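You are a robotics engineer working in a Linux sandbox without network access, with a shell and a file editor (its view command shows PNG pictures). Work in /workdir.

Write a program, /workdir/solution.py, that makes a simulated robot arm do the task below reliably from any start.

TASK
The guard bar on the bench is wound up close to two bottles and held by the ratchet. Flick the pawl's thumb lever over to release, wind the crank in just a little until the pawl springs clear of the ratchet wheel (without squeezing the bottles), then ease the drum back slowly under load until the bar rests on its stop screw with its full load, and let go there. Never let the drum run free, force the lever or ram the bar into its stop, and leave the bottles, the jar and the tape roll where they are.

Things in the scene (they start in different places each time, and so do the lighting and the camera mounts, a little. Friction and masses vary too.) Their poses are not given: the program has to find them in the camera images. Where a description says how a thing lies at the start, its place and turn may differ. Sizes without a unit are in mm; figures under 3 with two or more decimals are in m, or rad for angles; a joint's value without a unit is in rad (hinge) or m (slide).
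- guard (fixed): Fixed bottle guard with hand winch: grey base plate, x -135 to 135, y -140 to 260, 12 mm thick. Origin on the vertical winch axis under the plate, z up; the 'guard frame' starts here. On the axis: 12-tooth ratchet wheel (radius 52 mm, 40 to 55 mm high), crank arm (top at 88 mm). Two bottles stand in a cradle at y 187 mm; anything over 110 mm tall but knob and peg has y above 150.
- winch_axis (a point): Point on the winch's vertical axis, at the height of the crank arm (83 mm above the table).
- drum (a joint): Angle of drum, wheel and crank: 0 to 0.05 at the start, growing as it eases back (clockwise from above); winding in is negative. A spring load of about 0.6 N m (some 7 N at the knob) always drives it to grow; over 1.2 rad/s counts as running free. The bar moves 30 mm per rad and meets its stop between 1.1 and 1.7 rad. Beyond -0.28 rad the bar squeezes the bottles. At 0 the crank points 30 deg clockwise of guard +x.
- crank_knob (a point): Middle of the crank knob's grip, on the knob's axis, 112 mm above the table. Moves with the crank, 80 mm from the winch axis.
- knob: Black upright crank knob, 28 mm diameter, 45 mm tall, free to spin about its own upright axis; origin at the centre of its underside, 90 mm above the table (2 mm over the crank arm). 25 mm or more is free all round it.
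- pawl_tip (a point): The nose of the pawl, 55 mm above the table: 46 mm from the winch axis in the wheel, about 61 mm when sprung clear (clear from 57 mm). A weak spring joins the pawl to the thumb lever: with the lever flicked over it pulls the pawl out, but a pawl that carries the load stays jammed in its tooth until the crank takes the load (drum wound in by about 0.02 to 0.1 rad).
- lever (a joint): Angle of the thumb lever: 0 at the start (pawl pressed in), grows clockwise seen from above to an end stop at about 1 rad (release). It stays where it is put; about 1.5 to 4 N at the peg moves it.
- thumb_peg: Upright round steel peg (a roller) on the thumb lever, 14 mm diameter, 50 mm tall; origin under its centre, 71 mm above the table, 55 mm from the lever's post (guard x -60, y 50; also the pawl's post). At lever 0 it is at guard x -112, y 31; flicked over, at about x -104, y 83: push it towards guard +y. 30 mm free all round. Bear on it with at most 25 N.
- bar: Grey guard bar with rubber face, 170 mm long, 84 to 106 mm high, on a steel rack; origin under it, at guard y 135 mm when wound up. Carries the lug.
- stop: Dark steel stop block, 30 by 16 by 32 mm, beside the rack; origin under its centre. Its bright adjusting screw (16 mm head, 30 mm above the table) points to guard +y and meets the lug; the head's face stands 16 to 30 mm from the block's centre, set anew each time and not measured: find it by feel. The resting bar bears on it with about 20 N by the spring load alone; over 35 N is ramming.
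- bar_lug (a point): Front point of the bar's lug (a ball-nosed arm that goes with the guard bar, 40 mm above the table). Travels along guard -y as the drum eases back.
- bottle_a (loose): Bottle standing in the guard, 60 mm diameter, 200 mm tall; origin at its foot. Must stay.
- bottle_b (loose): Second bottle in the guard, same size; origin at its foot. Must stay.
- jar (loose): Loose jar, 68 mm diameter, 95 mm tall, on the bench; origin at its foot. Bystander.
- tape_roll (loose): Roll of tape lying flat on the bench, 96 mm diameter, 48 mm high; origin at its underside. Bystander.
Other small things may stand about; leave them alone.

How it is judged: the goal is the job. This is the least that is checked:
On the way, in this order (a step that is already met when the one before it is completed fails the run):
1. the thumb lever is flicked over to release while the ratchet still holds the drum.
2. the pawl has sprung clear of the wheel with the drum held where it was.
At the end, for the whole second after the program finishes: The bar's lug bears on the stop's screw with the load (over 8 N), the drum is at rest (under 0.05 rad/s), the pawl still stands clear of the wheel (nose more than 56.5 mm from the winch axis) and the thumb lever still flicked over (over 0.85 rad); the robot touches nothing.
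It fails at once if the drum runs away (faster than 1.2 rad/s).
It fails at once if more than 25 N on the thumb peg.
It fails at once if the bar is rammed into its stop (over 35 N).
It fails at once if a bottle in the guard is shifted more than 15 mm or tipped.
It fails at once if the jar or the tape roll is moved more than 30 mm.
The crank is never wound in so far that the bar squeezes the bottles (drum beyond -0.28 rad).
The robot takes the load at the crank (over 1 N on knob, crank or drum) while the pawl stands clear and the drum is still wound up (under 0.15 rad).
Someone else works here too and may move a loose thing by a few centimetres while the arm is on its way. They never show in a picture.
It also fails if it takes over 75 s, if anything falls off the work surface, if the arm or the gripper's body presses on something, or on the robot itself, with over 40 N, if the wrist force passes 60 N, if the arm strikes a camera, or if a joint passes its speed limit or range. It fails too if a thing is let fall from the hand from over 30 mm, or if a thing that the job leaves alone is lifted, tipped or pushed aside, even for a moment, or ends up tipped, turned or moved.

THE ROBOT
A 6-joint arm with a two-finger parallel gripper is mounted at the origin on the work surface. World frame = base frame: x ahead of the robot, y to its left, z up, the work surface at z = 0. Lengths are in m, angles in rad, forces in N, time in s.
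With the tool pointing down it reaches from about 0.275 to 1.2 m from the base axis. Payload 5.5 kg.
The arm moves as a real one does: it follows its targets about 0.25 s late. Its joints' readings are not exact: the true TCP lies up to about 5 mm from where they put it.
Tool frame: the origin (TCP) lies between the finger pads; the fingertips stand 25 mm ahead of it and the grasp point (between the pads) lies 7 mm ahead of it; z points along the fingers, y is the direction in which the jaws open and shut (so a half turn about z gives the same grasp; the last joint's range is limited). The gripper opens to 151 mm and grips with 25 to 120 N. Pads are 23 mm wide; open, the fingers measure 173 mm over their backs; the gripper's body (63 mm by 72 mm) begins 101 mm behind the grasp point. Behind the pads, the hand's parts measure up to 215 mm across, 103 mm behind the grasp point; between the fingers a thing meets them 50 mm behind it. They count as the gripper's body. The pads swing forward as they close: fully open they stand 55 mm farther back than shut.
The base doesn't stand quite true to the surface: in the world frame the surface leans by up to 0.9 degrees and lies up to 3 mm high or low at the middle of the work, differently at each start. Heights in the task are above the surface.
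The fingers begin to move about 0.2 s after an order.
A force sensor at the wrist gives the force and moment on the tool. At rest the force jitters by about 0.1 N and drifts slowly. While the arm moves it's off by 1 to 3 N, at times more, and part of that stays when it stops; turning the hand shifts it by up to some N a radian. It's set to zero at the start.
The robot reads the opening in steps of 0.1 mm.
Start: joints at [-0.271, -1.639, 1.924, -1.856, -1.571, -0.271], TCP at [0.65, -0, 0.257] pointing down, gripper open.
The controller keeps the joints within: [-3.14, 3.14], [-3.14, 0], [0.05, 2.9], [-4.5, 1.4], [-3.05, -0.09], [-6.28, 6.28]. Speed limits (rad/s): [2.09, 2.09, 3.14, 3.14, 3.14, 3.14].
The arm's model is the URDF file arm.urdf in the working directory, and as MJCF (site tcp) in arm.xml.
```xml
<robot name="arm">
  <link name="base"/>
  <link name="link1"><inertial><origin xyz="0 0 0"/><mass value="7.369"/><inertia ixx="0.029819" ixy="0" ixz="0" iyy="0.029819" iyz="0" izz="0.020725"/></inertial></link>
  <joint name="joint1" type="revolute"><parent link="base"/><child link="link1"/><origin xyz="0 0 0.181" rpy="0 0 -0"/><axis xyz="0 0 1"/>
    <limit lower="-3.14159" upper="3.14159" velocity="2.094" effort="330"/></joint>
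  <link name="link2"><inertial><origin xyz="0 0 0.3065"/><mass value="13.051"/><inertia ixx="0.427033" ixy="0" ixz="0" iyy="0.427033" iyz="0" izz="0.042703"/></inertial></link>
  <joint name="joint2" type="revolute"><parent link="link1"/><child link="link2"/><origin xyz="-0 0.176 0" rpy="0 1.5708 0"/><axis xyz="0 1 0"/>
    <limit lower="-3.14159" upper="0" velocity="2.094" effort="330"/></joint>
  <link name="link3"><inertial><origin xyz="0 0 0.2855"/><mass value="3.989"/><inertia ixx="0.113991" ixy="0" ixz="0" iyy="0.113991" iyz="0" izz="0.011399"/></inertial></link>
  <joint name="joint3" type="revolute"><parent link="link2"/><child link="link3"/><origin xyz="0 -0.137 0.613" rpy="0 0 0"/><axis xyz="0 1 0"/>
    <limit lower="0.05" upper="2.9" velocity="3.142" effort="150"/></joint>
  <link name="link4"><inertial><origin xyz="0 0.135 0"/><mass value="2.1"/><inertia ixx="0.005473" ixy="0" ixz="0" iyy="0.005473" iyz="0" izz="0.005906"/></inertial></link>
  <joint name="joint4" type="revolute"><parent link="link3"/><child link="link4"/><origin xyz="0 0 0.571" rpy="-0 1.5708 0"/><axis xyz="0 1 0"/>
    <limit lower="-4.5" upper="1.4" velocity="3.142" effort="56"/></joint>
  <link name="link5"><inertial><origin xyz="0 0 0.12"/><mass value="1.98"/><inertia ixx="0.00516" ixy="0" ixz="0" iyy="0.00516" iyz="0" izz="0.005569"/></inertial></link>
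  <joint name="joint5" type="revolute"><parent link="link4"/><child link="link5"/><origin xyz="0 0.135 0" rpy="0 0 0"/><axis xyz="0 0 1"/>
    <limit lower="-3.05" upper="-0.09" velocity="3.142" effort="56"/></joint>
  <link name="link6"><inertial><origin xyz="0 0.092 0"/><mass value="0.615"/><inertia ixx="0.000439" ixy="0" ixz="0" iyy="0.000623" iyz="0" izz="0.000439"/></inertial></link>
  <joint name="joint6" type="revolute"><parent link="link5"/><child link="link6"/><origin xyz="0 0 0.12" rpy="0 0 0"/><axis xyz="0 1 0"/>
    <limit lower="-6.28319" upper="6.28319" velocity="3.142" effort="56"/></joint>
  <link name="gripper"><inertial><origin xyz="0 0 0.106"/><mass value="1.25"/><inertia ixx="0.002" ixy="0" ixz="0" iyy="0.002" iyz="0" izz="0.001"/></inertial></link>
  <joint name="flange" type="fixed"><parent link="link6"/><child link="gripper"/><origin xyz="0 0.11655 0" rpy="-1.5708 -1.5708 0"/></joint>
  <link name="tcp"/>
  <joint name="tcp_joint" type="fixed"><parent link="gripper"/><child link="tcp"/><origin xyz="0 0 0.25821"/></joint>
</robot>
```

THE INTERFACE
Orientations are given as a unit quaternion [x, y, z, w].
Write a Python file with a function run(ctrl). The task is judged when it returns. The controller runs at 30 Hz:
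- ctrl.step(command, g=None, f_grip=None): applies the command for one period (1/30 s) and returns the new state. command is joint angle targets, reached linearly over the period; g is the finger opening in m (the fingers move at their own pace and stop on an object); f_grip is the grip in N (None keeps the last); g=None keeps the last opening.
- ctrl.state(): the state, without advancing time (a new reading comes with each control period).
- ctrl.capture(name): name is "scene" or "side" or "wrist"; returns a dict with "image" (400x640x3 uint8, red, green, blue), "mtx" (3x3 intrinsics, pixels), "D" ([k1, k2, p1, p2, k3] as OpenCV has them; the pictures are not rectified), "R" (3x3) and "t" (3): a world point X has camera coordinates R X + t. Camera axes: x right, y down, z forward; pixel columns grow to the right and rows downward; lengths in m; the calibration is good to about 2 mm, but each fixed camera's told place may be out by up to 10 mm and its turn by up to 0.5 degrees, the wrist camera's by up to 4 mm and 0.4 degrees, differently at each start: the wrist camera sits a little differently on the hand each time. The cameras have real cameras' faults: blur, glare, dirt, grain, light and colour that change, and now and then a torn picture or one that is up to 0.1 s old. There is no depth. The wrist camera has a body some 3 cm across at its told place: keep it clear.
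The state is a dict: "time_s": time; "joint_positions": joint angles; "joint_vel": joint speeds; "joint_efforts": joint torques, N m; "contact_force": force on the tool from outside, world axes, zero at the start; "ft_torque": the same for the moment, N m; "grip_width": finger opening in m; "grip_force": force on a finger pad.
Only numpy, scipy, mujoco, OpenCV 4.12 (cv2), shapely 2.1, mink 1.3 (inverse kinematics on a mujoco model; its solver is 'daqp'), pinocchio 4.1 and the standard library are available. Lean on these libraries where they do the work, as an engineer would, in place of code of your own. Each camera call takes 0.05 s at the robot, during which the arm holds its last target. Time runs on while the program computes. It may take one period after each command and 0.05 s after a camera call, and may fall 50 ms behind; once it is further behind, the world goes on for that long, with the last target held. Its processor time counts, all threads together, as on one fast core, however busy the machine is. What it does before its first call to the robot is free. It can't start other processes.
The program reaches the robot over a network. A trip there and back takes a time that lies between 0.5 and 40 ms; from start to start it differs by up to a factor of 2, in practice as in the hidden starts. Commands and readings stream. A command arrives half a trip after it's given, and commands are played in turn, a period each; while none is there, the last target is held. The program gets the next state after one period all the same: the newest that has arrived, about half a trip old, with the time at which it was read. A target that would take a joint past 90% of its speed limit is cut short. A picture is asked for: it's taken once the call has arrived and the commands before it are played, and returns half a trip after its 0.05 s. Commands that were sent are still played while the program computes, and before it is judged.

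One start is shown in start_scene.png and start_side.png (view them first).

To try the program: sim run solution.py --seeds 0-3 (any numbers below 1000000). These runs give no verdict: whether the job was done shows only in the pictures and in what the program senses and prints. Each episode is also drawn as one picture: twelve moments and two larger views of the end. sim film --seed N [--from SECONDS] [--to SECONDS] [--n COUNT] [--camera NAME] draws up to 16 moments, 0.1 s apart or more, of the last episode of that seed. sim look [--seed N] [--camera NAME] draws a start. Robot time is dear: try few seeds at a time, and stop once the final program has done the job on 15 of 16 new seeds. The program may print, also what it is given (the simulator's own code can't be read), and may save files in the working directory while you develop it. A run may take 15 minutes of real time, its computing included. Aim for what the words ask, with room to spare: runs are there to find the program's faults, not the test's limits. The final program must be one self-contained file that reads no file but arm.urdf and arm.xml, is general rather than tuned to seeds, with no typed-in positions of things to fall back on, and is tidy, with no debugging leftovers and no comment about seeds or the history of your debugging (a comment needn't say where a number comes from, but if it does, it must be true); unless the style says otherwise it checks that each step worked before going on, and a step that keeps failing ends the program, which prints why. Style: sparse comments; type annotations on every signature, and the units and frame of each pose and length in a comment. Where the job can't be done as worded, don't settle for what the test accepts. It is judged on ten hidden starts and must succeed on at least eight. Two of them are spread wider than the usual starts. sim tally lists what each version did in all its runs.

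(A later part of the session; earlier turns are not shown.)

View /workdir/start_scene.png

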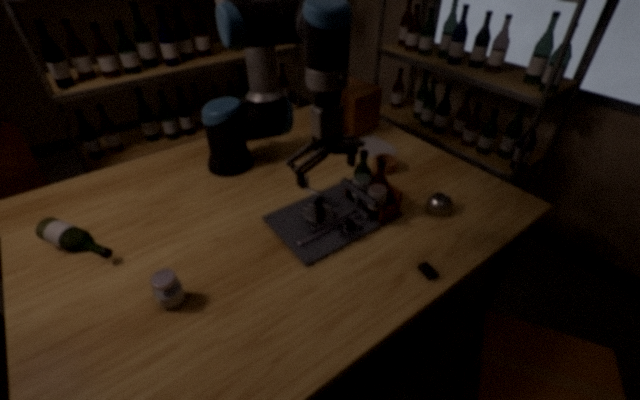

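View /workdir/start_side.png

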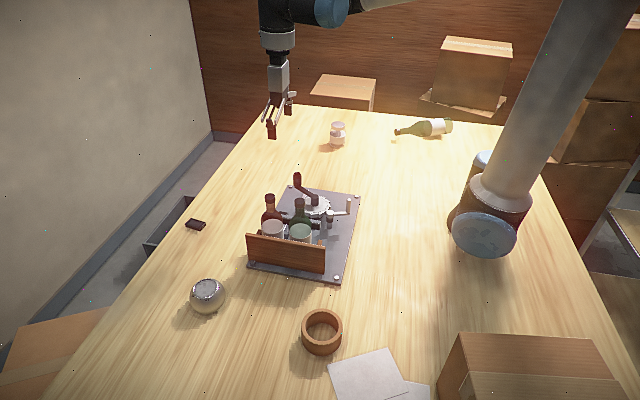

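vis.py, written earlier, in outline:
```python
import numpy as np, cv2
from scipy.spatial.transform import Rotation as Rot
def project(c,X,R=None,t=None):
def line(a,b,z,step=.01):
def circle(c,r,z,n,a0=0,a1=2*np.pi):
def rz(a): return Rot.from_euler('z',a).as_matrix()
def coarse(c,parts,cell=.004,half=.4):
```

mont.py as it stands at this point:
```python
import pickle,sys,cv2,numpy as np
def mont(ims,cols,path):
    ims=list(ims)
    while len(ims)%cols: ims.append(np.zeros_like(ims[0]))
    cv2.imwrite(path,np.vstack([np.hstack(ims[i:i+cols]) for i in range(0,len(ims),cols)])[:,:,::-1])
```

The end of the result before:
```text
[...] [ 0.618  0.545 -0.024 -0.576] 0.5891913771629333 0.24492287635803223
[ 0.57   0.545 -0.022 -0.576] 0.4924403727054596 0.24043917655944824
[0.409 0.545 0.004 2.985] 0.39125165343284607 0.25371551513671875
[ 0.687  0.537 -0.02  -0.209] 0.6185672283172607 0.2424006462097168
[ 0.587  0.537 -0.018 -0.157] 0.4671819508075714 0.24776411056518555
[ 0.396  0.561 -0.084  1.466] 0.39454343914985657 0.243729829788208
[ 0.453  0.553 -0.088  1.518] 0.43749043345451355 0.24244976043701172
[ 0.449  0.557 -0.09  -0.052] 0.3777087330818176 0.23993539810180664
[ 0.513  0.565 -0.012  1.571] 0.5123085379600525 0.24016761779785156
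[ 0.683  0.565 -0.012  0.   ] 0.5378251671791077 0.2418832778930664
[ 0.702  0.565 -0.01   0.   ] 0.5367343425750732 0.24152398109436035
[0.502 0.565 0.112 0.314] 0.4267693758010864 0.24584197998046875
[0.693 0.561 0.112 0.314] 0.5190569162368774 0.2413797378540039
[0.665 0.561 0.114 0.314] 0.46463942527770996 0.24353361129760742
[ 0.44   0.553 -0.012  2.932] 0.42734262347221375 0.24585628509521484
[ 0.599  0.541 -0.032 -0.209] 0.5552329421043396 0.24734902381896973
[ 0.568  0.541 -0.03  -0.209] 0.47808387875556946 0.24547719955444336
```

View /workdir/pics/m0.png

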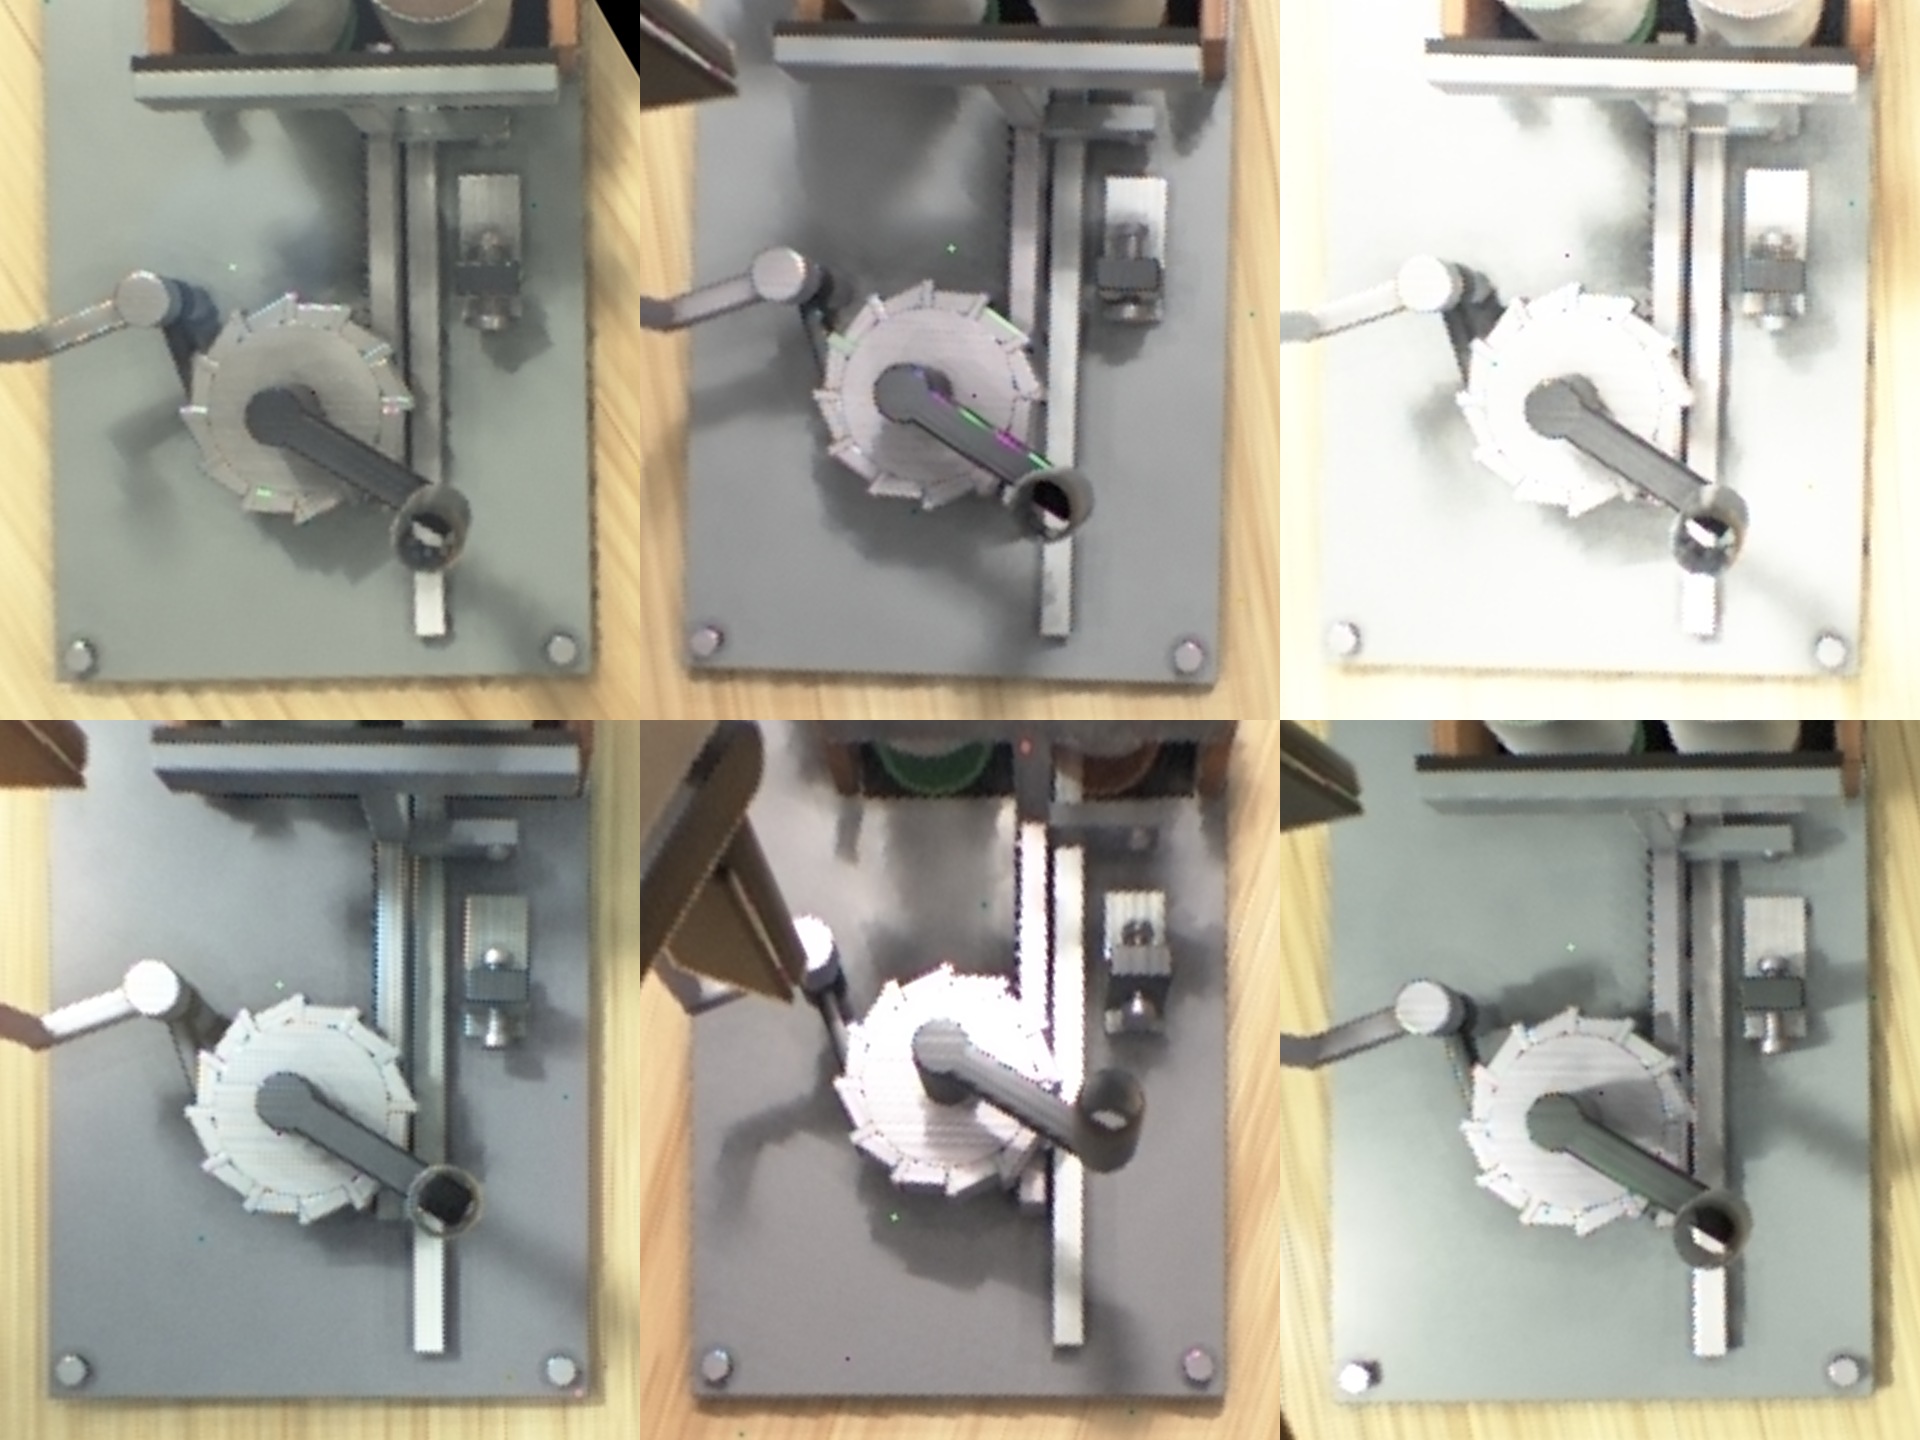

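```bash
cd /workdir; cat > geo.py <<'E'
import numpy as np, cv2, pickle, mujoco, sys
from vis import *
from mont import mont
from scipy.optimize import least_squares
np.set_printoptions(precision=2,suppress=True,linewidth=170)
G0=dict(hub=12,arm=8,cap=12,capz=76,levw=6,rx0=48,rx1=63,ry=-115,rz=24,by0=130,by1=140,bx=120,bly=125,br=7,bz=17,knob=14,peg=7,sx0=75,sx1=105,sy=110,sz=16,plate=0)
def model(g,drum):
    g={k:v/1000 for k,v in g.items()}; a=-np.pi/6-drum; u=np.array([np.cos(a),np.sin(a)]); v=np.array([-u[1],u[0]])
    post=np.array([-.06,.05]); peg=np.array([-.1117,.0312]); lu=(peg-post)/.055; lv=np.array([-lu[1],lu[0]]); e=g['plate']
    L=lambda a,b,z,n: np.c_[np.linspace(a,b,n),np.full(n,z),np.tile(np.array([b[1]-a[1],a[0]-b[0],0])/np.hypot(b[1]-a[1],a[0]-b[0]),(n,1))]
    return dict(
     plate=np.vstack([L((-.135-e,.13),(-.135-e,-.13),.012,22),L((-.125,-.14-e),(.125,-.14-e),.012,22),L((.135+e,-.13),(.135+e,.12),.012,22)]),
     hub=circle((0,0),g['hub'],.088,12,a+1,a+2*np.pi-1),
     arm=np.vstack([L(.016*u-g['arm']*v,.05*u-g['arm']*v,.088,8),L(.05*u+g['arm']*v,.016*u+g['arm']*v,.088,8)]),
     knob=circle(.08*u,g['knob'],.135,20), peg=circle(peg,g['peg'],.121,12),
     cap=circle(post,g['cap'],g['capz'],16),
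     lever=np.vstack([L(post+.016*lu-g['levw']*lv,post+.044*lu-g['levw']*lv,.070,6),L(post+.044*lu+g['levw']*lv,post+.016*lu+g['levw']*lv,.070,6)]),
     rail=np.vstack([L((g['rx0'],-.07),(g['rx0'],-.11),g['rz'],6),L((g['rx0']+.003,g['ry']),(g['rx1']-.003,g['ry']),g['rz'],3),L((g['rx1'],-.11),(g['rx1'],.1),g['rz'],16)]),
     bolt=np.vstack([circle((s*g['bx'],-g['bly']),g['br'],g['bz'],10) for s in (-1,1)]),
     bar=L((.11,g['by1']-.03*drum),(-.04,g['by1']-.03*drum),.106,12),
     slide=np.vstack([L((g['sx0'],.105),(g['sx0'],.08),g['sz'],4),L((g['sx1'],.08),(g['sx1'],.105),g['sz'],4),L((g['sx1']-.004,g['sy']),(g['sx0']+.004,g['sy']),g['sz'],4)]))
def cam(c,x):
    dR=Rot.from_rotvec(x[7:10]).as_matrix(); Rg=rz(x[3])@Rot.from_rotvec([x[4],x[5],0]).as_matrix()
    R=dR@c['R']; t=dR@(c['t']+x[10:13]); return R@Rg, R@x[:3]+t
def match(c,x,M,reach):
    R,t=cam(c,x); uv=project(c,M[:,:3],R,t); tang=np.cross([0,0,1],M[:,3:])
    d=project(c,M[:,:3]+1e-3*tang,R,t)-uv; d/=np.linalg.norm(d,axis=1,keepdims=True); n=np.c_[-d[:,1],d[:,0]]
    eye=-R.T@t; w=eye-M[:,:3]; facing=(w*M[:,3:]).sum(1)/w[:,2]
    s=np.arange(-reach-1,reach+1.01,.5)
    prof=0
    for k in (-1,0,1):
        q=(uv[:,None]+s[None,:,None]*n[:,None]+k*d[:,None]).astype(np.float32)
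        prof=prof+cv2.remap(c['f'],q[...,0],q[...,1],cv2.INTER_LINEAR)/3
    g=np.linalg.norm(prof[:,2:]-prof[:,:-2],axis=2); s=s[1:-1]
    pk=(g[:,1:-1]>=g[:,2:])&(g[:,1:-1]>=g[:,:-2])
    sc=g[:,1:-1]*pk*np.exp(-.5*(s[1:-1]/reach)**2*2); i=sc.argmax(1)+1; r=np.arange(len(i))
    a,b,cc=g[r,i-1],g[r,i],g[r,i+1]; off=s[i]+.25*(a-cc)/np.minimum(a-2*b+cc,-1e-6)
    vis=(uv[:,0]>8)&(uv[:,0]<632)&(uv[:,1]>8)&(uv[:,1]<np.where(np.abs(uv[:,0]-325)<115,275,228))&(facing<.05)
    ok=vis&(sc.max(1)>4)
    return ok,uv+np.clip(off,-9,9)[:,None]*n,n,vis
SIG=np.array([1,1,.004,1,.01,.01,.02,.005,.005,.005,.003,.003,.003])
def res(views,x,M,ms):
    out=[]
    for c,(ok,q,n,_) in zip(views,ms):
        R,t=cam(c,x); out.append(((project(c,M[ok,:3],R,t)-q[ok])*n[ok]).sum(1))
    return np.concatenate(out)
def stack(g,d): return np.vstack(list(model(g,d).values()))
def fit(views,x0,g,reaches=(7,5,3,2,2)):
    x=x0.copy()
    for reach in reaches:
        ms=[match(c,x,stack(g,x[6]),reach) for c in views]
        x=least_squares(lambda x:np.r_[res(views,x,stack(g,x[6]),ms),(x-x0)/SIG*.7],x,loss='soft_l1' if reach>3 else 'cauchy',f_scale=.7,x_scale=np.minimum(SIG,.01),max_nfev=8).x
    return x,ms
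def prep(c):
    c['f']=cv2.GaussianBlur(c['image'].astype(np.float32),(0,0),.8); return c
def draw(c,x,g,z=3):
    R,t=cam(c,x); M=stack(g,x[6]); uv=project(c,M[:,:3],R,t); ok=match(c,x,M,2)[0]
    im=cv2.resize(c['image'],None,fx=z,fy=z,interpolation=cv2.INTER_CUBIC)
    for p,o in zip(uv,ok): cv2.circle(im,tuple(np.rint((p+.5)*z-.5).astype(int)),1,(255,0,0) if o else (0,0,255),-1)
    return im
def refit(S,g):
    keys=list(g)
    for it in range(4):
        fits=[fit(v,x0,g) for v,x0 in S]
        fits=[(x,[match(c,x,stack(g,x[6]),3 if it<2 else 2) for c in v]) for (v,_),(x,_) in zip(S,fits)]
        g0=np.array([g[k] for k in keys],float)
        def f(p):
            gg=dict(zip(keys,p[:len(keys)])); out=[(p[:len(keys)]-g0)/5]
            for j,((v,x0),(x,ms)) in enumerate(zip(S,fits)):
                xx=x+p[len(keys)+13*j:len(keys)+13*j+13]/1000; out+=[res(v,xx,stack(gg,xx[6]),ms),(xx-x0)/SIG*.7]
            return np.concatenate(out)
        p=least_squares(f,np.r_[g0,np.zeros(13*len(S))],loss='cauchy',f_scale=.7,max_nfev=6).x
        g=dict(zip(keys,[round(float(v),1) for v in p])); print(g)
    return g
if __name__=='__main__':
    D=[pickle.load(open(f'data/a{k}.pkl','rb')) for k in range(6)]
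    S=[]
    for d in D:
        b=coarse(d[5],[plate,wheel]);k=b[:,0].argmax(); x0=np.zeros(13); x0[[0,1,3]]=b[k,1:]; x0[6]=.025
        S.append(([prep(d[i]) for i in (2,3,5,6,7)],x0))
    g=refit(S,G0); ims=[]
    for v,x0 in S:
        x,ms=fit(v,x0,g); print(x*1000, np.median(np.abs(res(v,x,stack(g,x[6]),ms)))); ims.append(draw(v[2],x,g)[100:900,500:1400])
    mont(ims[:4],2,'pics/m0.png')
E
time python geo.py
```

View /workdir/pics/m0.png

```text
{'hub': 12.2, 'arm': 9.0, 'cap': 11.2, 'capz': 76.2, 'levw': 6.3, 'rx0': 48.3, 'rx1': 62.4, 'ry': -115.9, 'rz': 21.9, 'by0': 130.0, 'by1': 140.9, 'bx': 120.5, 'bly': 125.7, 'br': 6.5, 'bz': 17.2, 'knob': 13.1, 'peg': 6.1, 'sx0': 73.4, 'sx1': 103.7, 'sy': 110.8, 'sz': 13.8, 'plate': -0.1}
{'hub': 12.4, 'arm': 9.1, 'cap': 11.2, 'capz': 76.0, 'levw': 6.4, 'rx0': 48.5, 'rx1': 62.4, 'ry': -115.8, 'rz': 22.5, 'by0': 130.0, 'by1': 141.1, 'bx': 120.7, 'bly': 125.8, 'br': 6.6, 'bz': 17.4, 'knob': 12.8, 'peg': 6.2, 'sx0': 73.4, 'sx1': 103.7, 'sy': 110.8, 'sz': 14.2, 'plate': -0.1}
{'hub': 12.5, 'arm': 9.1, 'cap': 11.3, 'capz': 75.6, 'levw': 6.6, 'rx0': 48.5, 'rx1': 62.6, 'ry': -115.7, 'rz': 23.0, 'by0': 130.0, 'by1': 141.2, 'bx': 120.6, 'bly': 125.7, 'br': 6.6, 'bz': 17.5, 'knob': 12.5, 'peg': 6.3, 'sx0': 73.3, 'sx1': 103.5, 'sy': 110.7, 'sz': 14.7, 'plate': -0.2}
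{'hub': 12.6, 'arm': 9.0, 'cap': 11.3, 'capz': 75.4, 'levw': 6.8, 'rx0': 48.4, 'rx1': 62.5, 'ry': -115.5, 'rz': 23.1, 'by0': 130.0, 'by1': 141.4, 'bx': 120.5, 'bly': 125.6, 'br': 6.6, 'bz': 17.6, 'knob': 12.2, 'peg': 6.3, 'sx0': 73.2, 'sx1': 103.4, 'sy': 110.7, 'sz': 15.0, 'plate': -0.3}
[ 545.66  -18.28   -1.34 -563.93   13.69    6.74   18.3    -1.01    7.19   -3.32   -0.82    1.53    1.36] 0.19742516006787852
[ 534.02  -15.37   -0.82 -190.76   10.2    -4.88   21.08   -2.04    1.56   -5.05   -0.47   -1.12    0.14] 0.2714477629109816
[556.07 -84.15   1.19 -85.84   8.41  -1.59  12.6   -1.48   1.31  -8.99   0.04   1.32  -0.28] 0.24418198609357183
[565.74 -10.82  -0.57  -8.75   2.43  20.26  24.78   2.15   3.23  -7.03  -3.5    2.53   0.91] 0.20689960105940525
[556.28 118.16  -1.86 312.51  19.11   4.77  17.99   3.26   2.44   0.13   0.97  -0.56   0.77] 0.316549094943497
[ 540.72  -29.27   -0.9  -211.     -8.91    9.03   22.     -2.12    3.94  -11.05   -0.37   -0.88    0.24] 0.3032837024012648

real	0m24.455s
user	0m38.276s
sys	0m0.252s
```

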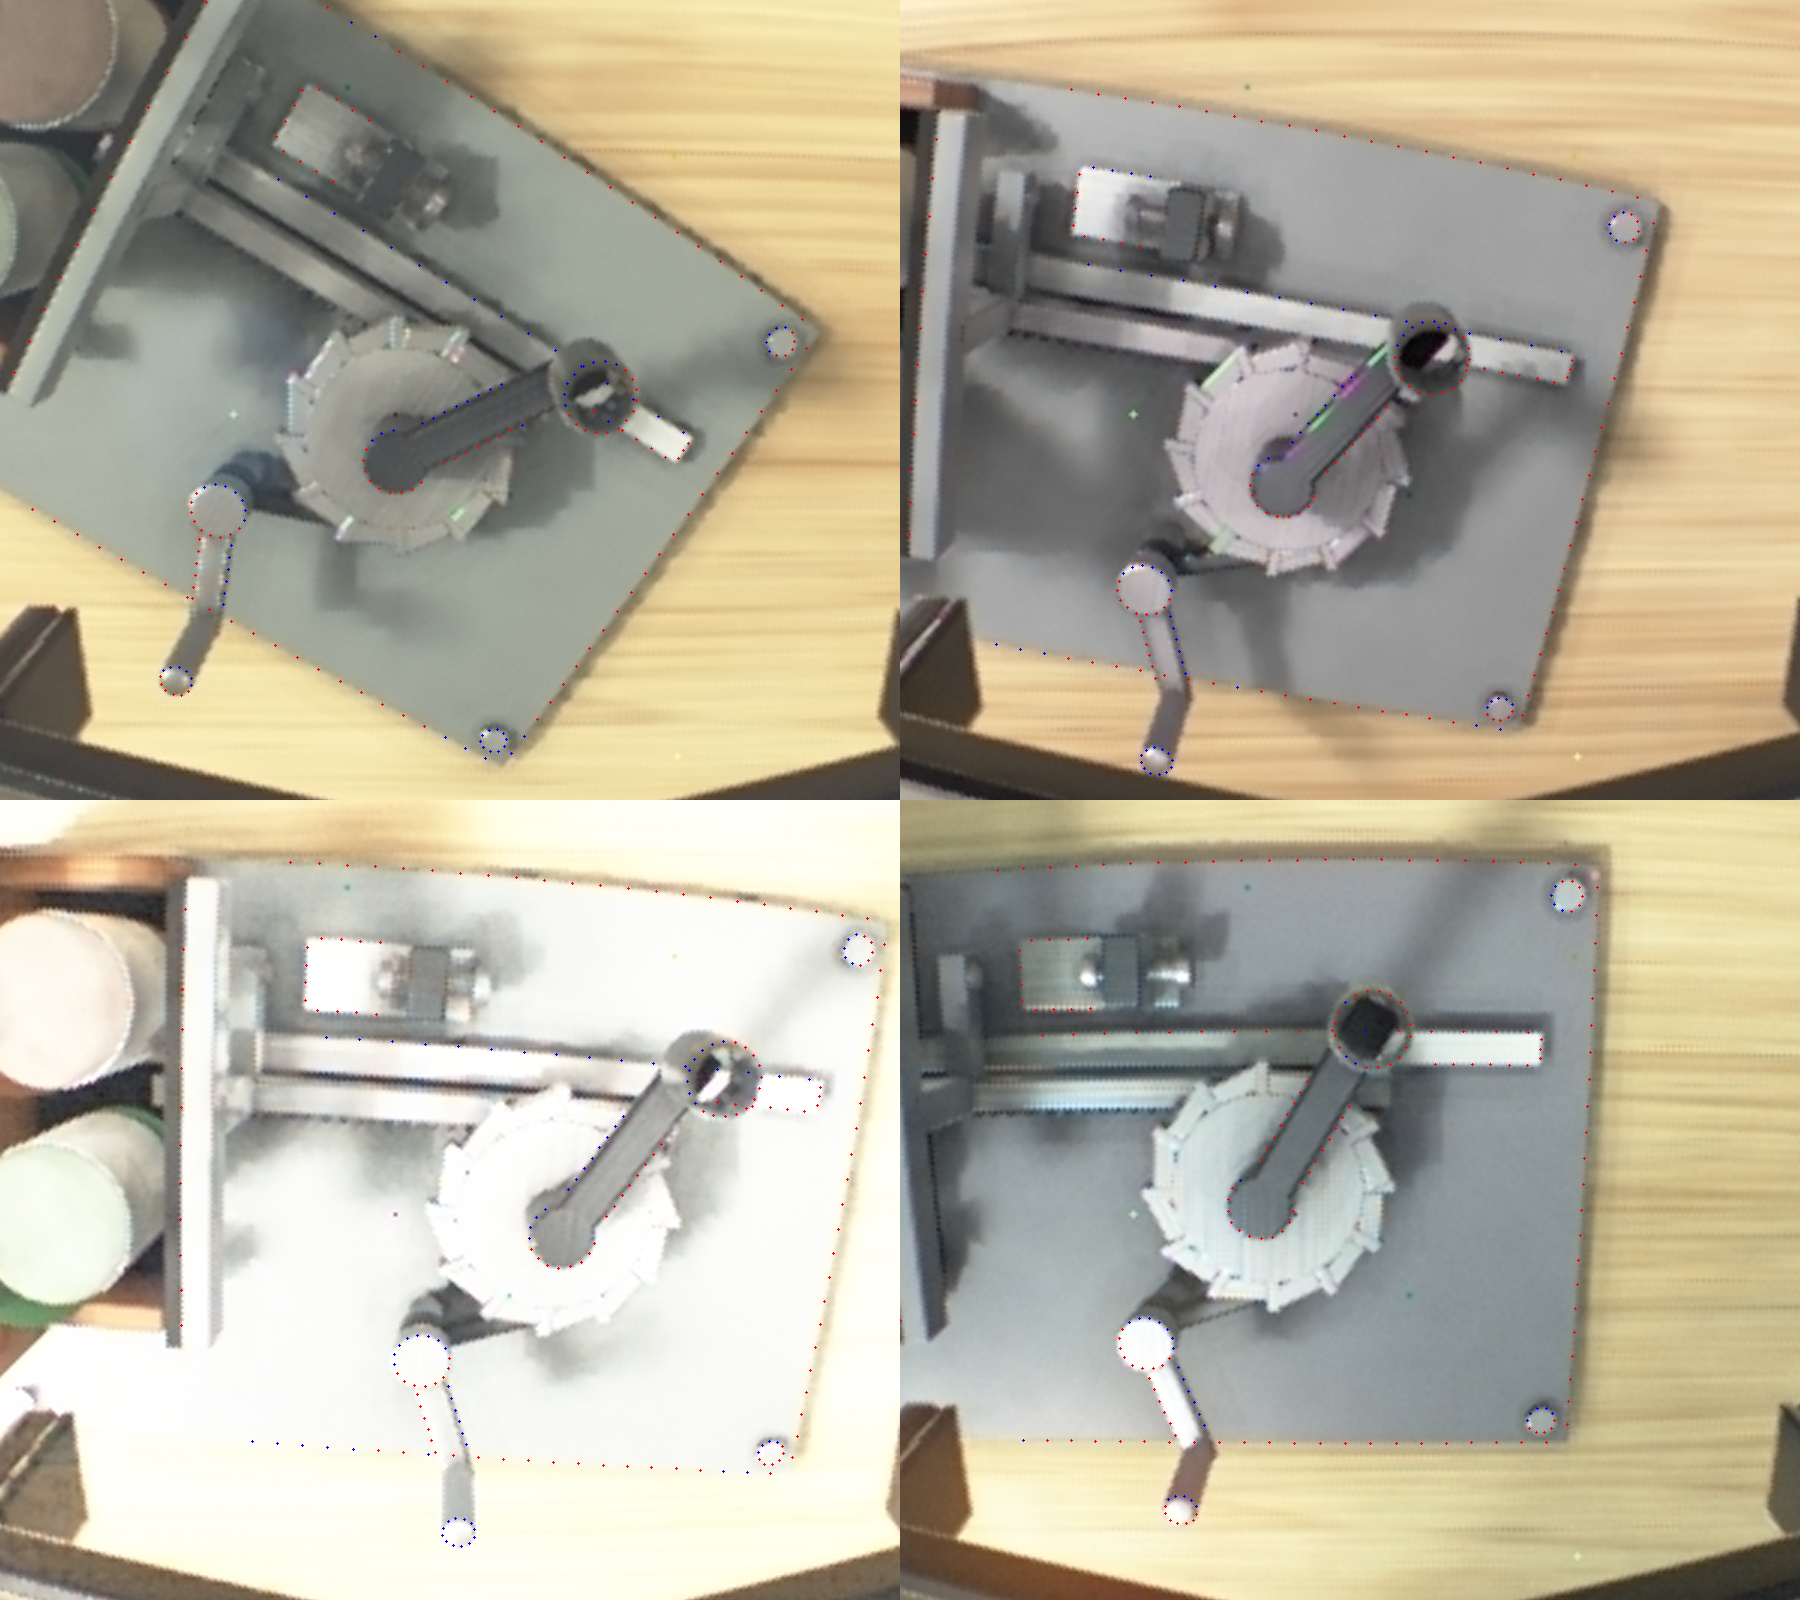

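```bash
cd /workdir; cat > solution.py <<'E'
"""Release the winch's pawl and ease the guard bar back onto its stop.

Units are m, rad, N and s. World frame = robot base. Guard frame: origin on the winch axis
under the plate, z up, y towards the bottles. Drum and lever angles grow clockwise.

Peg and knob are rollers, so each is worked with the inner face of one pad, jaws apart.
The pad can only hold the crank back: it cannot drive the bar into its stop.
"""
from dataclasses import dataclass
from typing import Any, Callable, Optional

import cv2
import mink
import mujoco
import numpy as np
from scipy.optimize import least_squares
from scipy.spatial.transform import Rotation

Array = np.ndarray
Pose = tuple[Array, Array]  # position [m] and rotation matrix, world frame

DT = 1 / 30  # s
TIP_AHEAD = 0.025  # m, shut fingertips along tool z
FINGER_LINK = 0.080  # m, swing radius that sets the open pads back by about 55 mm
SURVEY_Z = 0.42  # m, TCP height in the world frame
VIEW_Z = 0.23  # m, TCP height in the guard frame, jaws open
TRAVEL_Z = 0.20  # m, TCP height in the guard frame, tips above knob and peg

# Estimate vector: guard origin [m, world], guard yaw and lean [rad, world], drum and lever [rad],
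# correction of the wrist camera's turn [rad] and place [m] (camera frame).
ORIGIN, YAW, LEAN, DRUM, LEVER = slice(0, 3), 3, slice(4, 6), 6, 7
CAM_TURN, CAM_SHIFT = slice(8, 11), slice(11, 14)
PRIOR_SIGMA = np.array([0.05, 0.05, 0.004, 0.2, 0.01, 0.01, 0.02, 0.02] + [0.005] * 3 + [0.003] * 3)


class TaskError(Exception):
    """A step has failed for good."""


def turn_z(angle: float) -> Array:
    c, s = np.cos(angle), np.sin(angle)
    return np.array([[c, -s, 0.0], [s, c, 0.0], [0.0, 0.0, 1.0]])


def tool_down(yaw: float) -> Array:
    return turn_z(yaw) @ np.diag([1.0, -1.0, -1.0])


@dataclass(frozen=True)
class Roller:
    """An upright roller on a swinging arm. Lengths in m, angles in rad, guard frame."""

    pivot: tuple[float, float]
    reach: float
    zero: float  # heading of the arm at joint angle 0
    radius: float
    tip_z: float  # working height of the fingertips
    opening: float
    push: int  # +1: the pad pushes clockwise, -1: anticlockwise

    def axes(self, angle: float) -> tuple[Array, Array]:
        """Unit vectors along the arm and clockwise across it, guard xy."""
        heading = self.zero - angle
        return np.array([np.cos(heading), np.sin(heading)]), np.array([np.sin(heading), -np.cos(heading)])

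    def centre(self, angle: float) -> Array:
        return np.array(self.pivot) + self.reach * self.axes(angle)[0]


PEG = Roller((-0.060, 0.050), 0.055, np.radians(200), 0.007, 0.092, 0.040, +1)
KNOB = Roller((0.0, 0.0), 0.080, np.radians(-30), 0.014, 0.102, 0.070, -1)


# ---------------------------------------------------------------- vision


def line(start: Any, end: Any, z: float, count: int) -> Array:
    """Rows of point [m] and outward normal (right of start -> end), guard frame."""
    along = np.subtract(end, start) / np.linalg.norm(np.subtract(end, start))
    normals = np.tile([along[1], -along[0], 0.0], (count, 1))
    return np.column_stack([np.linspace(start, end, count), np.full(count, z), normals])


def circle(centre: Any, radius: float, z: float, count: int) -> Array:
    """Rows of point [m] and outward normal, guard frame."""
    angles = np.linspace(0, 2 * np.pi, count, endpoint=False)
    out = np.column_stack([np.cos(angles), np.sin(angles)])
    return np.column_stack([np.add(centre, radius * out), np.full(count, z), out, np.zeros(count)])


def arm_edges(roller: Roller, angle: float, half_width: float, z: float) -> Array:
    """Both top edges of a roller's arm [m, guard frame]."""
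    along, across = roller.axes(angle)
    near, far = roller.pivot + 0.016 * along, roller.pivot + 0.046 * along
    side = half_width * across
    return np.vstack([line(near + side, far + side, z, 7), line(far - side, near - side, z, 7)])


# Top edges [m, guard frame]. Sizes that the task does not give were measured in wrist pictures.
FIXED_EDGES = np.vstack([
    line((-0.135, 0.130), (-0.135, -0.130), 0.012, 20),  # plate
    line((-0.125, -0.140), (0.125, -0.140), 0.012, 20),
    line((0.135, -0.130), (0.135, 0.120), 0.012, 20),
    circle((-0.1205, -0.1255), 0.0066, 0.0175, 10),  # plate bolts
    circle((0.1205, -0.1255), 0.0066, 0.0175, 10),
    line((0.0484, -0.070), (0.0484, -0.110), 0.023, 6),  # rack guide
    line((0.051, -0.1155), (0.060, -0.1155), 0.023, 3),
    line((0.0625, -0.110), (0.0625, 0.100), 0.023, 16),
    line((0.0732, 0.105), (0.0732, 0.080), 0.015, 4),  # the stop's foot
    line((0.1034, 0.080), (0.1034, 0.105), 0.015, 4),
    line((0.099, 0.1107), (0.077, 0.1107), 0.015, 4),
    circle((0.0, 0.0), 0.0125, 0.088, 14),  # crank hub
    circle(PEG.pivot, 0.0113, 0.0755, 14),  # cap of the lever's post
])
WHEEL_EDGE = circle((0.0, 0.0), 0.050, 0.055, 24)


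def crank_edges(drum: float) -> Array:
    bar_y = 0.141 - 0.030 * drum
    return np.vstack([
        arm_edges(KNOB, drum, 0.009, 0.088),
        circle(KNOB.centre(drum), 0.0135, 0.135, 14),
        line((0.110, bar_y), (-0.040, bar_y), 0.106, 12),
    ])


def lever_edges(lever: float) -> Array:
    return np.vstack([arm_edges(PEG, lever, 0.0065, 0.070), circle(PEG.centre(lever), 0.0065, 0.121, 12)])


def model_edges(estimate: Array) -> Array:
    return np.vstack([FIXED_EDGES, crank_edges(estimate[DRUM]), lever_edges(estimate[LEVER])])


def guard_pose(estimate: Array) -> Pose:
    return estimate[ORIGIN], turn_z(estimate[YAW]) @ Rotation.from_rotvec([*estimate[LEAN], 0]).as_matrix()


class View:
    """A wrist picture taken at rest with the jaws open."""

    def __init__(self, shot: dict[str, Any]) -> None:
        self.image = cv2.GaussianBlur(shot["image"].astype(np.float32), (0, 0), 0.8)
        self.mtx, self.dist = shot["mtx"], shot["D"]
        self.rot, self.shift = shot["R"], shot["t"]  # world -> camera [m]

    def project(self, points: Array, rot: Array, shift: Array) -> Array:
        """Pixels of points [m], which rot and shift take into the camera frame."""
        local = points @ rot.T + shift
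        xy = local[..., :2] / local[..., 2:]
        r2 = np.minimum((xy**2).sum(-1, keepdims=True), 2.0)  # the lens model folds back farther out
        xy = xy * (1 + self.dist[0] * r2 + self.dist[1] * r2**2 + self.dist[4] * r2**3)
        return xy * np.diag(self.mtx)[:2] + self.mtx[:2, 2]

    def from_guard(self, estimate: Array) -> tuple[Array, Array]:
        """Rotation and shift [m] from the guard frame to the corrected camera frame."""
        origin, rot = guard_pose(estimate)
        fix = Rotation.from_rotvec(estimate[CAM_TURN]).as_matrix()
        return fix @ self.rot @ rot, fix @ (self.rot @ origin + self.shift + estimate[CAM_SHIFT])

    @staticmethod
    def unobstructed(pixels: Array) -> Array:
        """Which pixels lie in the picture and clear of the open fingers."""
        u, v = pixels[..., 0], pixels[..., 1]
        return (u > 8) & (u < 632) & (v > 8) & (v < np.where(np.abs(u - 325) < 115, 275, 228))

    def sample(self, pixels: Array) -> Array:
        return cv2.remap(self.image, pixels.astype(np.float32), None, cv2.INTER_LINEAR,
                         borderMode=cv2.BORDER_REPLICATE)

    def match(self, estimate: Array, edges: Array, reach: int) -> tuple[Array, Array, Array, int]:
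        """Look for each model edge within reach pixels.

        Returns which were found, their pixels and normals, and how many should be visible.
        """
        rot, shift = self.from_guard(estimate)
        points, outward = edges[:, :3], edges[:, 3:]
        pixels = self.project(points, rot, shift)
        along = self.project(points + 1e-3 * np.cross([0, 0, 1], outward), rot, shift) - pixels
        along /= np.linalg.norm(along, axis=1, keepdims=True)
        normals = along[:, ::-1] * [-1, 1]
        steps = np.arange(-reach - 1, reach + 1.01, 0.5)
        across = pixels[:, None] + steps[:, None] * normals[:, None]
        profile = sum(self.sample(across + k * along[:, None]) for k in (-1, 0, 1)) / 3
        slope = np.linalg.norm(profile[:, 2:] - profile[:, :-2], axis=2)
        left, mid, right, steps = slope[:, :-2], slope[:, 1:-1], slope[:, 2:], steps[2:-2]
        score = mid * (mid >= left) * (mid >= right) * np.exp(-((steps / reach) ** 2))
        best = np.arange(len(edges)), score.argmax(axis=1)
        bend = np.minimum(left[best] - 2 * mid[best] + right[best], -1e-6)
        offsets = steps[best[1]] + 0.25 * (left[best] - right[best]) / bend
        # A top edge is only clean where the side face below it is turned away.
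        to_eye = -rot.T @ shift - points
        visible = self.unobstructed(pixels) & ((to_eye * outward).sum(axis=1) < 0.05 * to_eye[:, 2])
        found = visible & (score[best] > 4)
        return found, (pixels + offsets[:, None] * normals)[found], normals[found], int(visible.sum())


def search_guard(view: View, count: int = 4) -> list[Array]:
    """The best few estimates from a search over the guard's place and yaw."""
    cell, size, margin = 0.004, 220, 50  # m, cells, cells
    eye = -view.rot.T @ view.shift
    corner = eye[:2] - [0.08, 0.0] - cell * size / 2  # m, world frame
    grid = corner + cell * np.dstack(np.meshgrid(np.arange(size), np.arange(size)))
    edges = np.vstack([FIXED_EDGES, WHEEL_EDGE, crank_edges(0.025), lever_edges(0.0)])
    levels = np.round(edges[:, 2], 2)  # m, guard frame
    fields = {}  # edge direction as a doubled-angle phasor, on a top view of each level
    for z in np.unique(levels):
        pixels = view.project(np.dstack([grid, np.full((size, size), z)]), view.rot, view.shift)
        top = np.log(view.sample(pixels) + 20)
        gradient = cv2.Sobel(top, cv2.CV_32F, 1, 0) + 1j * cv2.Sobel(top, cv2.CV_32F, 0, 1)
        field = (gradient**2).sum(axis=2) / ((np.abs(gradient) ** 2).sum(axis=2) + 0.09)
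        field *= view.unobstructed(pixels)
        fields[z] = [np.pad(cv2.GaussianBlur(part.copy(), (0, 0), 0.7), margin) for part in (field.real, field.imag)]
    peaks = []
    for yaw in np.radians(np.arange(-180, 180, 3)):
        total = np.zeros((size, size), np.float32)
        cells = np.rint(edges[:, :3] @ turn_z(yaw)[:2].T / cell).astype(int) + margin
        phases = 2 * (np.arctan2(edges[:, 4], edges[:, 3]) + yaw)
        for z, (i, j), phase in zip(levels, cells, phases):
            for part, weight in zip(fields[z], (np.cos(phase), np.sin(phase))):
                cv2.scaleAdd(part[j:j + size, i:i + size], weight, total, total)
        _, peak, _, at = cv2.minMaxLoc(total)
        peaks.append((peak, *(corner + cell * np.array(at)), yaw))
    guesses: list[Array] = []
    for _, x, y, yaw in sorted(peaks, reverse=True):
        if len(guesses) < count and all(np.cos(yaw - other[YAW]) < np.cos(0.2) for other in guesses):
            guess = np.zeros(len(PRIOR_SIGMA))
            guess[ORIGIN], guess[YAW], guess[DRUM] = (x, y, 0.0), yaw, 0.025
            guesses.append(guess)
    return guesses


def fit_guard(views: list[View], start: Array, prior: Array, sigma: Array = PRIOR_SIGMA) -> tuple[Array, float]:
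    """Fit the edge model to all views. Returns the estimate and the share of edges within a pixel."""

    def pixel_errors(estimate: Array, matches: list[tuple[Array, Array, Array, int]]) -> Array:
        points = model_edges(estimate)[:, :3]
        return np.concatenate([
            ((view.project(points[found], *view.from_guard(estimate)) - pixels) * normals).sum(axis=1)
            for view, (found, pixels, normals, _) in zip(views, matches)
        ])

    estimate = start
    for reach in (6, 4, 3, 2):  # pixels
        matches = [view.match(estimate, model_edges(estimate), reach) for view in views]
        estimate = least_squares(
            lambda x: np.concatenate([pixel_errors(x, matches), 0.7 * (x - prior) / sigma]), estimate,
            loss="soft_l1" if reach > 3 else "cauchy", f_scale=0.7, x_scale=np.minimum(sigma, 0.01), max_nfev=6,
        ).x
    expected = max(sum(match[3] for match in matches), 80 * len(views))
    return estimate, float((np.abs(pixel_errors(estimate, matches)) < 1).sum() / expected)


# ---------------------------------------------------------------- motion


class Arm:
    def __init__(self, ctrl: Any) -> None:
        self.ctrl = ctrl
        self.state = ctrl.state()
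        model = mujoco.MjModel.from_xml_path("arm.xml")
        self.target = mink.Configuration(model, self.state["joint_positions"])
        self.actual = mink.Configuration(model, self.state["joint_positions"])
        self.task = mink.FrameTask("tcp", "site", position_cost=1.0, orientation_cost=1.0)
        self.pose = self.measured_pose()  # last commanded TCP pose
        self.opening: Optional[float] = None  # m
        self.forces = [np.zeros(3)]  # N, world frame, one per period

    def measured_pose(self) -> Pose:
        self.actual.update(self.state["joint_positions"])
        tcp = self.actual.get_transform_frame_to_world("tcp", "site")
        return tcp.translation(), tcp.rotation().as_matrix()

    def force(self, periods: int = 2) -> Array:
        """Mean of the newest wrist forces [N, world frame]."""
        return np.mean(self.forces[-periods:], axis=0)

    def step(self, pose: Pose) -> None:
        self.task.set_target(mink.SE3.from_rotation_and_translation(mink.SO3.from_matrix(pose[1]), pose[0]))
        for _ in range(2):
            self.target.integrate_inplace(mink.solve_ik(self.target, [self.task], DT, "daqp", 1e-8), DT)
        if np.linalg.norm(self.task.compute_error(self.target)) > 0.002:
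            raise TaskError("a pose is out of the arm's reach")
        self.pose = pose
        self.state = self.ctrl.step(self.target.q, self.opening)
        self.forces.append(self.state["contact_force"])

    def wait(self, seconds: float) -> None:
        for _ in range(round(seconds / DT)):
            self.step(self.pose)

    def move(self, goal: Pose, speed: float = 0.2, stop: Optional[Callable[[], bool]] = None) -> bool:
        """Straight move at a mean speed [m/s]. Returns False if stop() cut it short."""
        position, rot = self.pose
        turn = Rotation.from_matrix(goal[1] @ rot.T).as_rotvec()
        seconds = max(0.6, np.linalg.norm(goal[0] - position) / speed, np.linalg.norm(turn) / 1.1)
        for u in np.linspace(0, 1, int(seconds / DT) + 1)[1:]:
            u = (1 - np.cos(np.pi * u)) / 2
            self.step((position + u * (goal[0] - position), Rotation.from_rotvec(u * turn).as_matrix() @ rot))
            if stop and stop():
                return False
        return True

    def look(self, pose: Pose) -> list[View]:
        """Two pictures from a pose, so that a torn one is outvoted."""
        self.move(pose)
        self.wait(0.6)
        first = self.ctrl.capture("wrist")
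        self.wait(0.1)
        return [View(first), View(self.ctrl.capture("wrist"))]


class Pusher:
    """Moves one pad along a roller's arc. Angles are those of a roller touching the pad."""

    def __init__(self, arm: Arm, estimate: Array, roller: Roller) -> None:
        self.arm, self.roller = arm, roller
        self.origin, self.rot = guard_pose(estimate)
        setback = FINGER_LINK - np.sqrt(FINGER_LINK**2 - (roller.opening / 2) ** 2)  # m
        self.work_z = roller.tip_z + TIP_AHEAD - setback  # m, TCP in the guard frame
        self.angle = 0.0  # last commanded
        self.zero = np.zeros(3)  # N, world frame, reading with the pad free

    def pose(self, angle: float, z: float) -> Pose:
        """TCP pose at height z [m, guard frame], with the wrist camera on the guard's +x or -y side."""
        roller = self.roller
        across = roller.axes(angle)[1]
        xy = roller.centre(angle) + roller.push * (roller.opening / 2 - roller.radius) * across
        yaw = roller.zero - angle - (np.pi if roller.push > 0 else 0.0)
        return self.origin + self.rot @ [*xy, z], self.rot @ tool_down(yaw)

    def measured_angle(self) -> float:
        """The pad's angle by the joint readings, which trail the command."""
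        offset = (self.rot.T @ (self.arm.measured_pose()[0] - self.pose(self.angle, self.work_z)[0]))[:2]
        return self.angle + float(offset @ self.roller.axes(self.angle)[1]) / self.roller.reach

    def load(self, periods: int = 2) -> float:
        """Force [N] with which the roller presses on the pad."""
        clockwise = self.rot[:, :2] @ self.roller.axes(self.angle)[1]
        return float(-self.roller.push * (self.arm.force(periods) - self.zero) @ clockwise)

    def enter(self, angle: float) -> None:
        """Lower the jaws round the roller."""
        arm = self.arm
        arm.opening, self.angle = self.roller.opening, angle
        arm.move(self.pose(angle, TRAVEL_Z))
        arm.move(self.pose(angle, self.work_z + 0.045), 0.1)
        arm.wait(0.3)
        free = arm.force(5)
        if not arm.move(self.pose(angle, self.work_z), 0.035, lambda: np.linalg.norm(arm.force() - free) > 8):
            self.leave()
            raise TaskError("the fingers met something on the way down")
        arm.wait(0.5)
        self.zero = arm.force(5)

    def sweep(self, goal: float, rate: float, stop: Optional[Callable[[], bool]] = None) -> bool:
        """Follow the arc at rate [rad/s]. Returns False if stop() cut it short."""
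        count = int(abs(goal - self.angle) / (rate * DT)) + 1
        for self.angle in np.linspace(self.angle, goal, count + 1)[1:]:
            self.arm.step(self.pose(self.angle, self.work_z))
            if stop and stop():
                return False
        return True

    def leave(self) -> None:
        self.arm.move(self.pose(self.angle, TRAVEL_Z), 0.1)


# ---------------------------------------------------------------- task


def view_pose(estimate: Array, yaw: float) -> Pose:
    """TCP pose that centres the mechanism in the wrist picture; yaw is in the guard frame."""
    origin, rot = guard_pose(estimate)
    return origin + rot @ ([0.0, -0.010, VIEW_Z] - 0.045 * turn_z(yaw)[:, 0]), rot @ tool_down(yaw)


def locate_guard(arm: Arm) -> Array:
    home = arm.pose[0]
    for dx, dy in ((-0.06, 0.0), (0.08, 0.0), (-0.12, -0.15), (-0.12, 0.15)):  # m, world frame
        views = arm.look((np.array([home[0] + dx, home[1] + dy, SURVEY_Z]), tool_down(0.0)))
        fits = [(*fit_guard(views, guess, guess), guess) for guess in search_guard(views[1])]
        estimate, share, prior = max(fits, key=lambda fit: fit[1])
        print("survey", [(round(f[1], 2), f[0][:4].round(3)) for f in fits])
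        if share > 0.5:
            break
    else:
        raise TaskError("the guard was not found")
    # Views with the hand turned both ways reveal the camera's mounting error.
    views = []
    for yaw in (-np.pi / 2, 0.0, np.pi / 2):
        views += arm.look(view_pose(estimate, yaw))
    estimate, share = fit_guard(views, estimate, prior)
    print("fit", share, (estimate * 1000).round(1))
    if share < 0.5:
        raise TaskError("the close views do not fit the guard")
    return estimate


def flick_lever(arm: Arm, estimate: Array) -> None:
    pad = Pusher(arm, estimate, PEG)
    pad.enter(-0.22)
    pad.sweep(0.82, 0.35, lambda: pad.load() > 10)
    hit = not pad.sweep(1.12, 0.07, lambda: pad.load() > 7.5)
    print("lever", hit, pad.measured_angle(), pad.angle, arm.state["time_s"])
    pad.sweep(pad.angle - 0.15, 0.6)
    pad.leave()


def ease_back(arm: Arm, estimate: Array) -> None:
    pad = Pusher(arm, estimate, KNOB)
    pad.enter(estimate[DRUM] + 0.15)
    print("crank", arm.state["time_s"])
    pad.sweep(-0.13, 0.1, lambda: pad.load() > 25)
    arm.wait(0.8)
    print("wound", pad.load(), arm.state["time_s"])
    pad.sweep(1.5, 0.18, lambda: pad.load() < -4)
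    arm.opening = 0.070
    pad.sweep(1.76, 0.18, lambda: pad.load() < -4)
    arm.wait(0.5)
    pad.leave()


def run(ctrl: Any) -> None:
    arm = Arm(ctrl)
    try:
        estimate = locate_guard(arm)
        flick_lever(arm, estimate)
        ease_back(arm, estimate)
        arm.opening = 0.151
        arm.look(view_pose(estimate, -np.pi / 2))
    except TaskError as error:
        print(f"Stopped: {error}.")
E
cat > devtail.py <<'E'

import pickle, os
_run=run
_Pusher=Pusher; _cur=[None]
class Pusher(_Pusher):
    def __init__(s,*a): super().__init__(*a); _cur[0]=s; _est.append(a[1])
_est=[]
class Rec:
    def __init__(s,c): s.c=c; s.log=[]; s.shots=[]
    def state(s): return s.c.state()
    def step(s,q,g=None,f_grip=None):
        st=s.c.step(q,g,f_grip); p=_cur[0]; e=dict(st); e['cmd']=np.array(q)
        if p: e.update(angle=p.angle,load=p.load(1),push=p.roller.push,meas=p.measured_angle())
        s.log.append(e)
        if p and len(s.log)%45==0 and FILM:
            c=s.c.capture('wrist'); c['time']=st['time_s']; s.film.append(c)
        return st
    film=[]
    def capture(s,n):
        c=s.c.capture(n); s.shots.append(c); return c
FILM=False
def run(ctrl):
    r=Rec(ctrl)
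    try: _run(r)
    finally:
        name='data/r%d.pkl'%(int(abs(r.shots[0]['image'].astype(int).sum()))%100000); print(name)
        pickle.dump(dict(log=r.log,shots=r.shots,est=_est,film=r.film),open(name,'wb'))
E
cat > t1.py <<'E'
import pickle,time,numpy as np
from solution import *
for k in range(6):
  d=pickle.load(open(f'data/a{k}.pkl','rb'))
  for i in (2,3):
    v=View(d[i]); t=time.time(); G=search_guard(v); t1=time.time()
    F=[fit_guard([v],g,g) for g in G]
    print(k,i,[(round(s,2),round(float(e[3]),2)) for e,s in F],round(t1-t,2),round(time.time()-t1,2))
E
python t1.py
```

```text
0 2 [(0.85, -0.56), (0.46, -0.37), (0.43, -2.2), (0.5, 1.01)] 0.63 0.36
0 3 [(0.86, -0.56), (0.45, -2.11), (0.34, -0.4), (0.44, 2.58)] 0.61 0.33
1 2 [(0.74, -0.17), (0.4, -0.03), (0.36, 1.39), (0.39, -0.32)] 0.64 0.33
1 3 [(0.77, -0.18), (0.38, 2.98), (0.45, -1.77), (0.42, 0.06)] 0.66 0.39
2 2 [(0.74, -0.08), (0.37, -0.25), (0.46, 0.15), (0.32, 1.49)] 0.63 0.34
2 3 [(0.87, -0.08), (0.24, -1.72), (0.45, 1.46), (0.3, 0.16)] 0.65 0.36
3 2 [(0.72, 0.01), (0.4, 0.19), (0.52, -1.58), (0.43, 1.54)] 0.64 0.36
3 3 [(0.95, -0.0), (0.47, -1.56), (0.42, -3.14), (0.33, 0.22)] 0.62 0.35
4 2 [(0.92, 0.31), (0.39, 0.58), (0.43, 0.14), (0.6, 1.89)] 0.63 0.35
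4 3 [(0.85, 0.31), (0.3, 0.12), (0.36, 0.5), (0.56, -2.83)] 0.62 0.35
5 2 [(0.85, -0.2), (0.38, -0.35), (0.48, 1.37), (0.34, -0.0)] 0.6 0.35
5 3 [(0.92, -0.2), (0.38, 0.02), (0.4, -1.75), (0.54, 2.95)] 0.61 0.33
```

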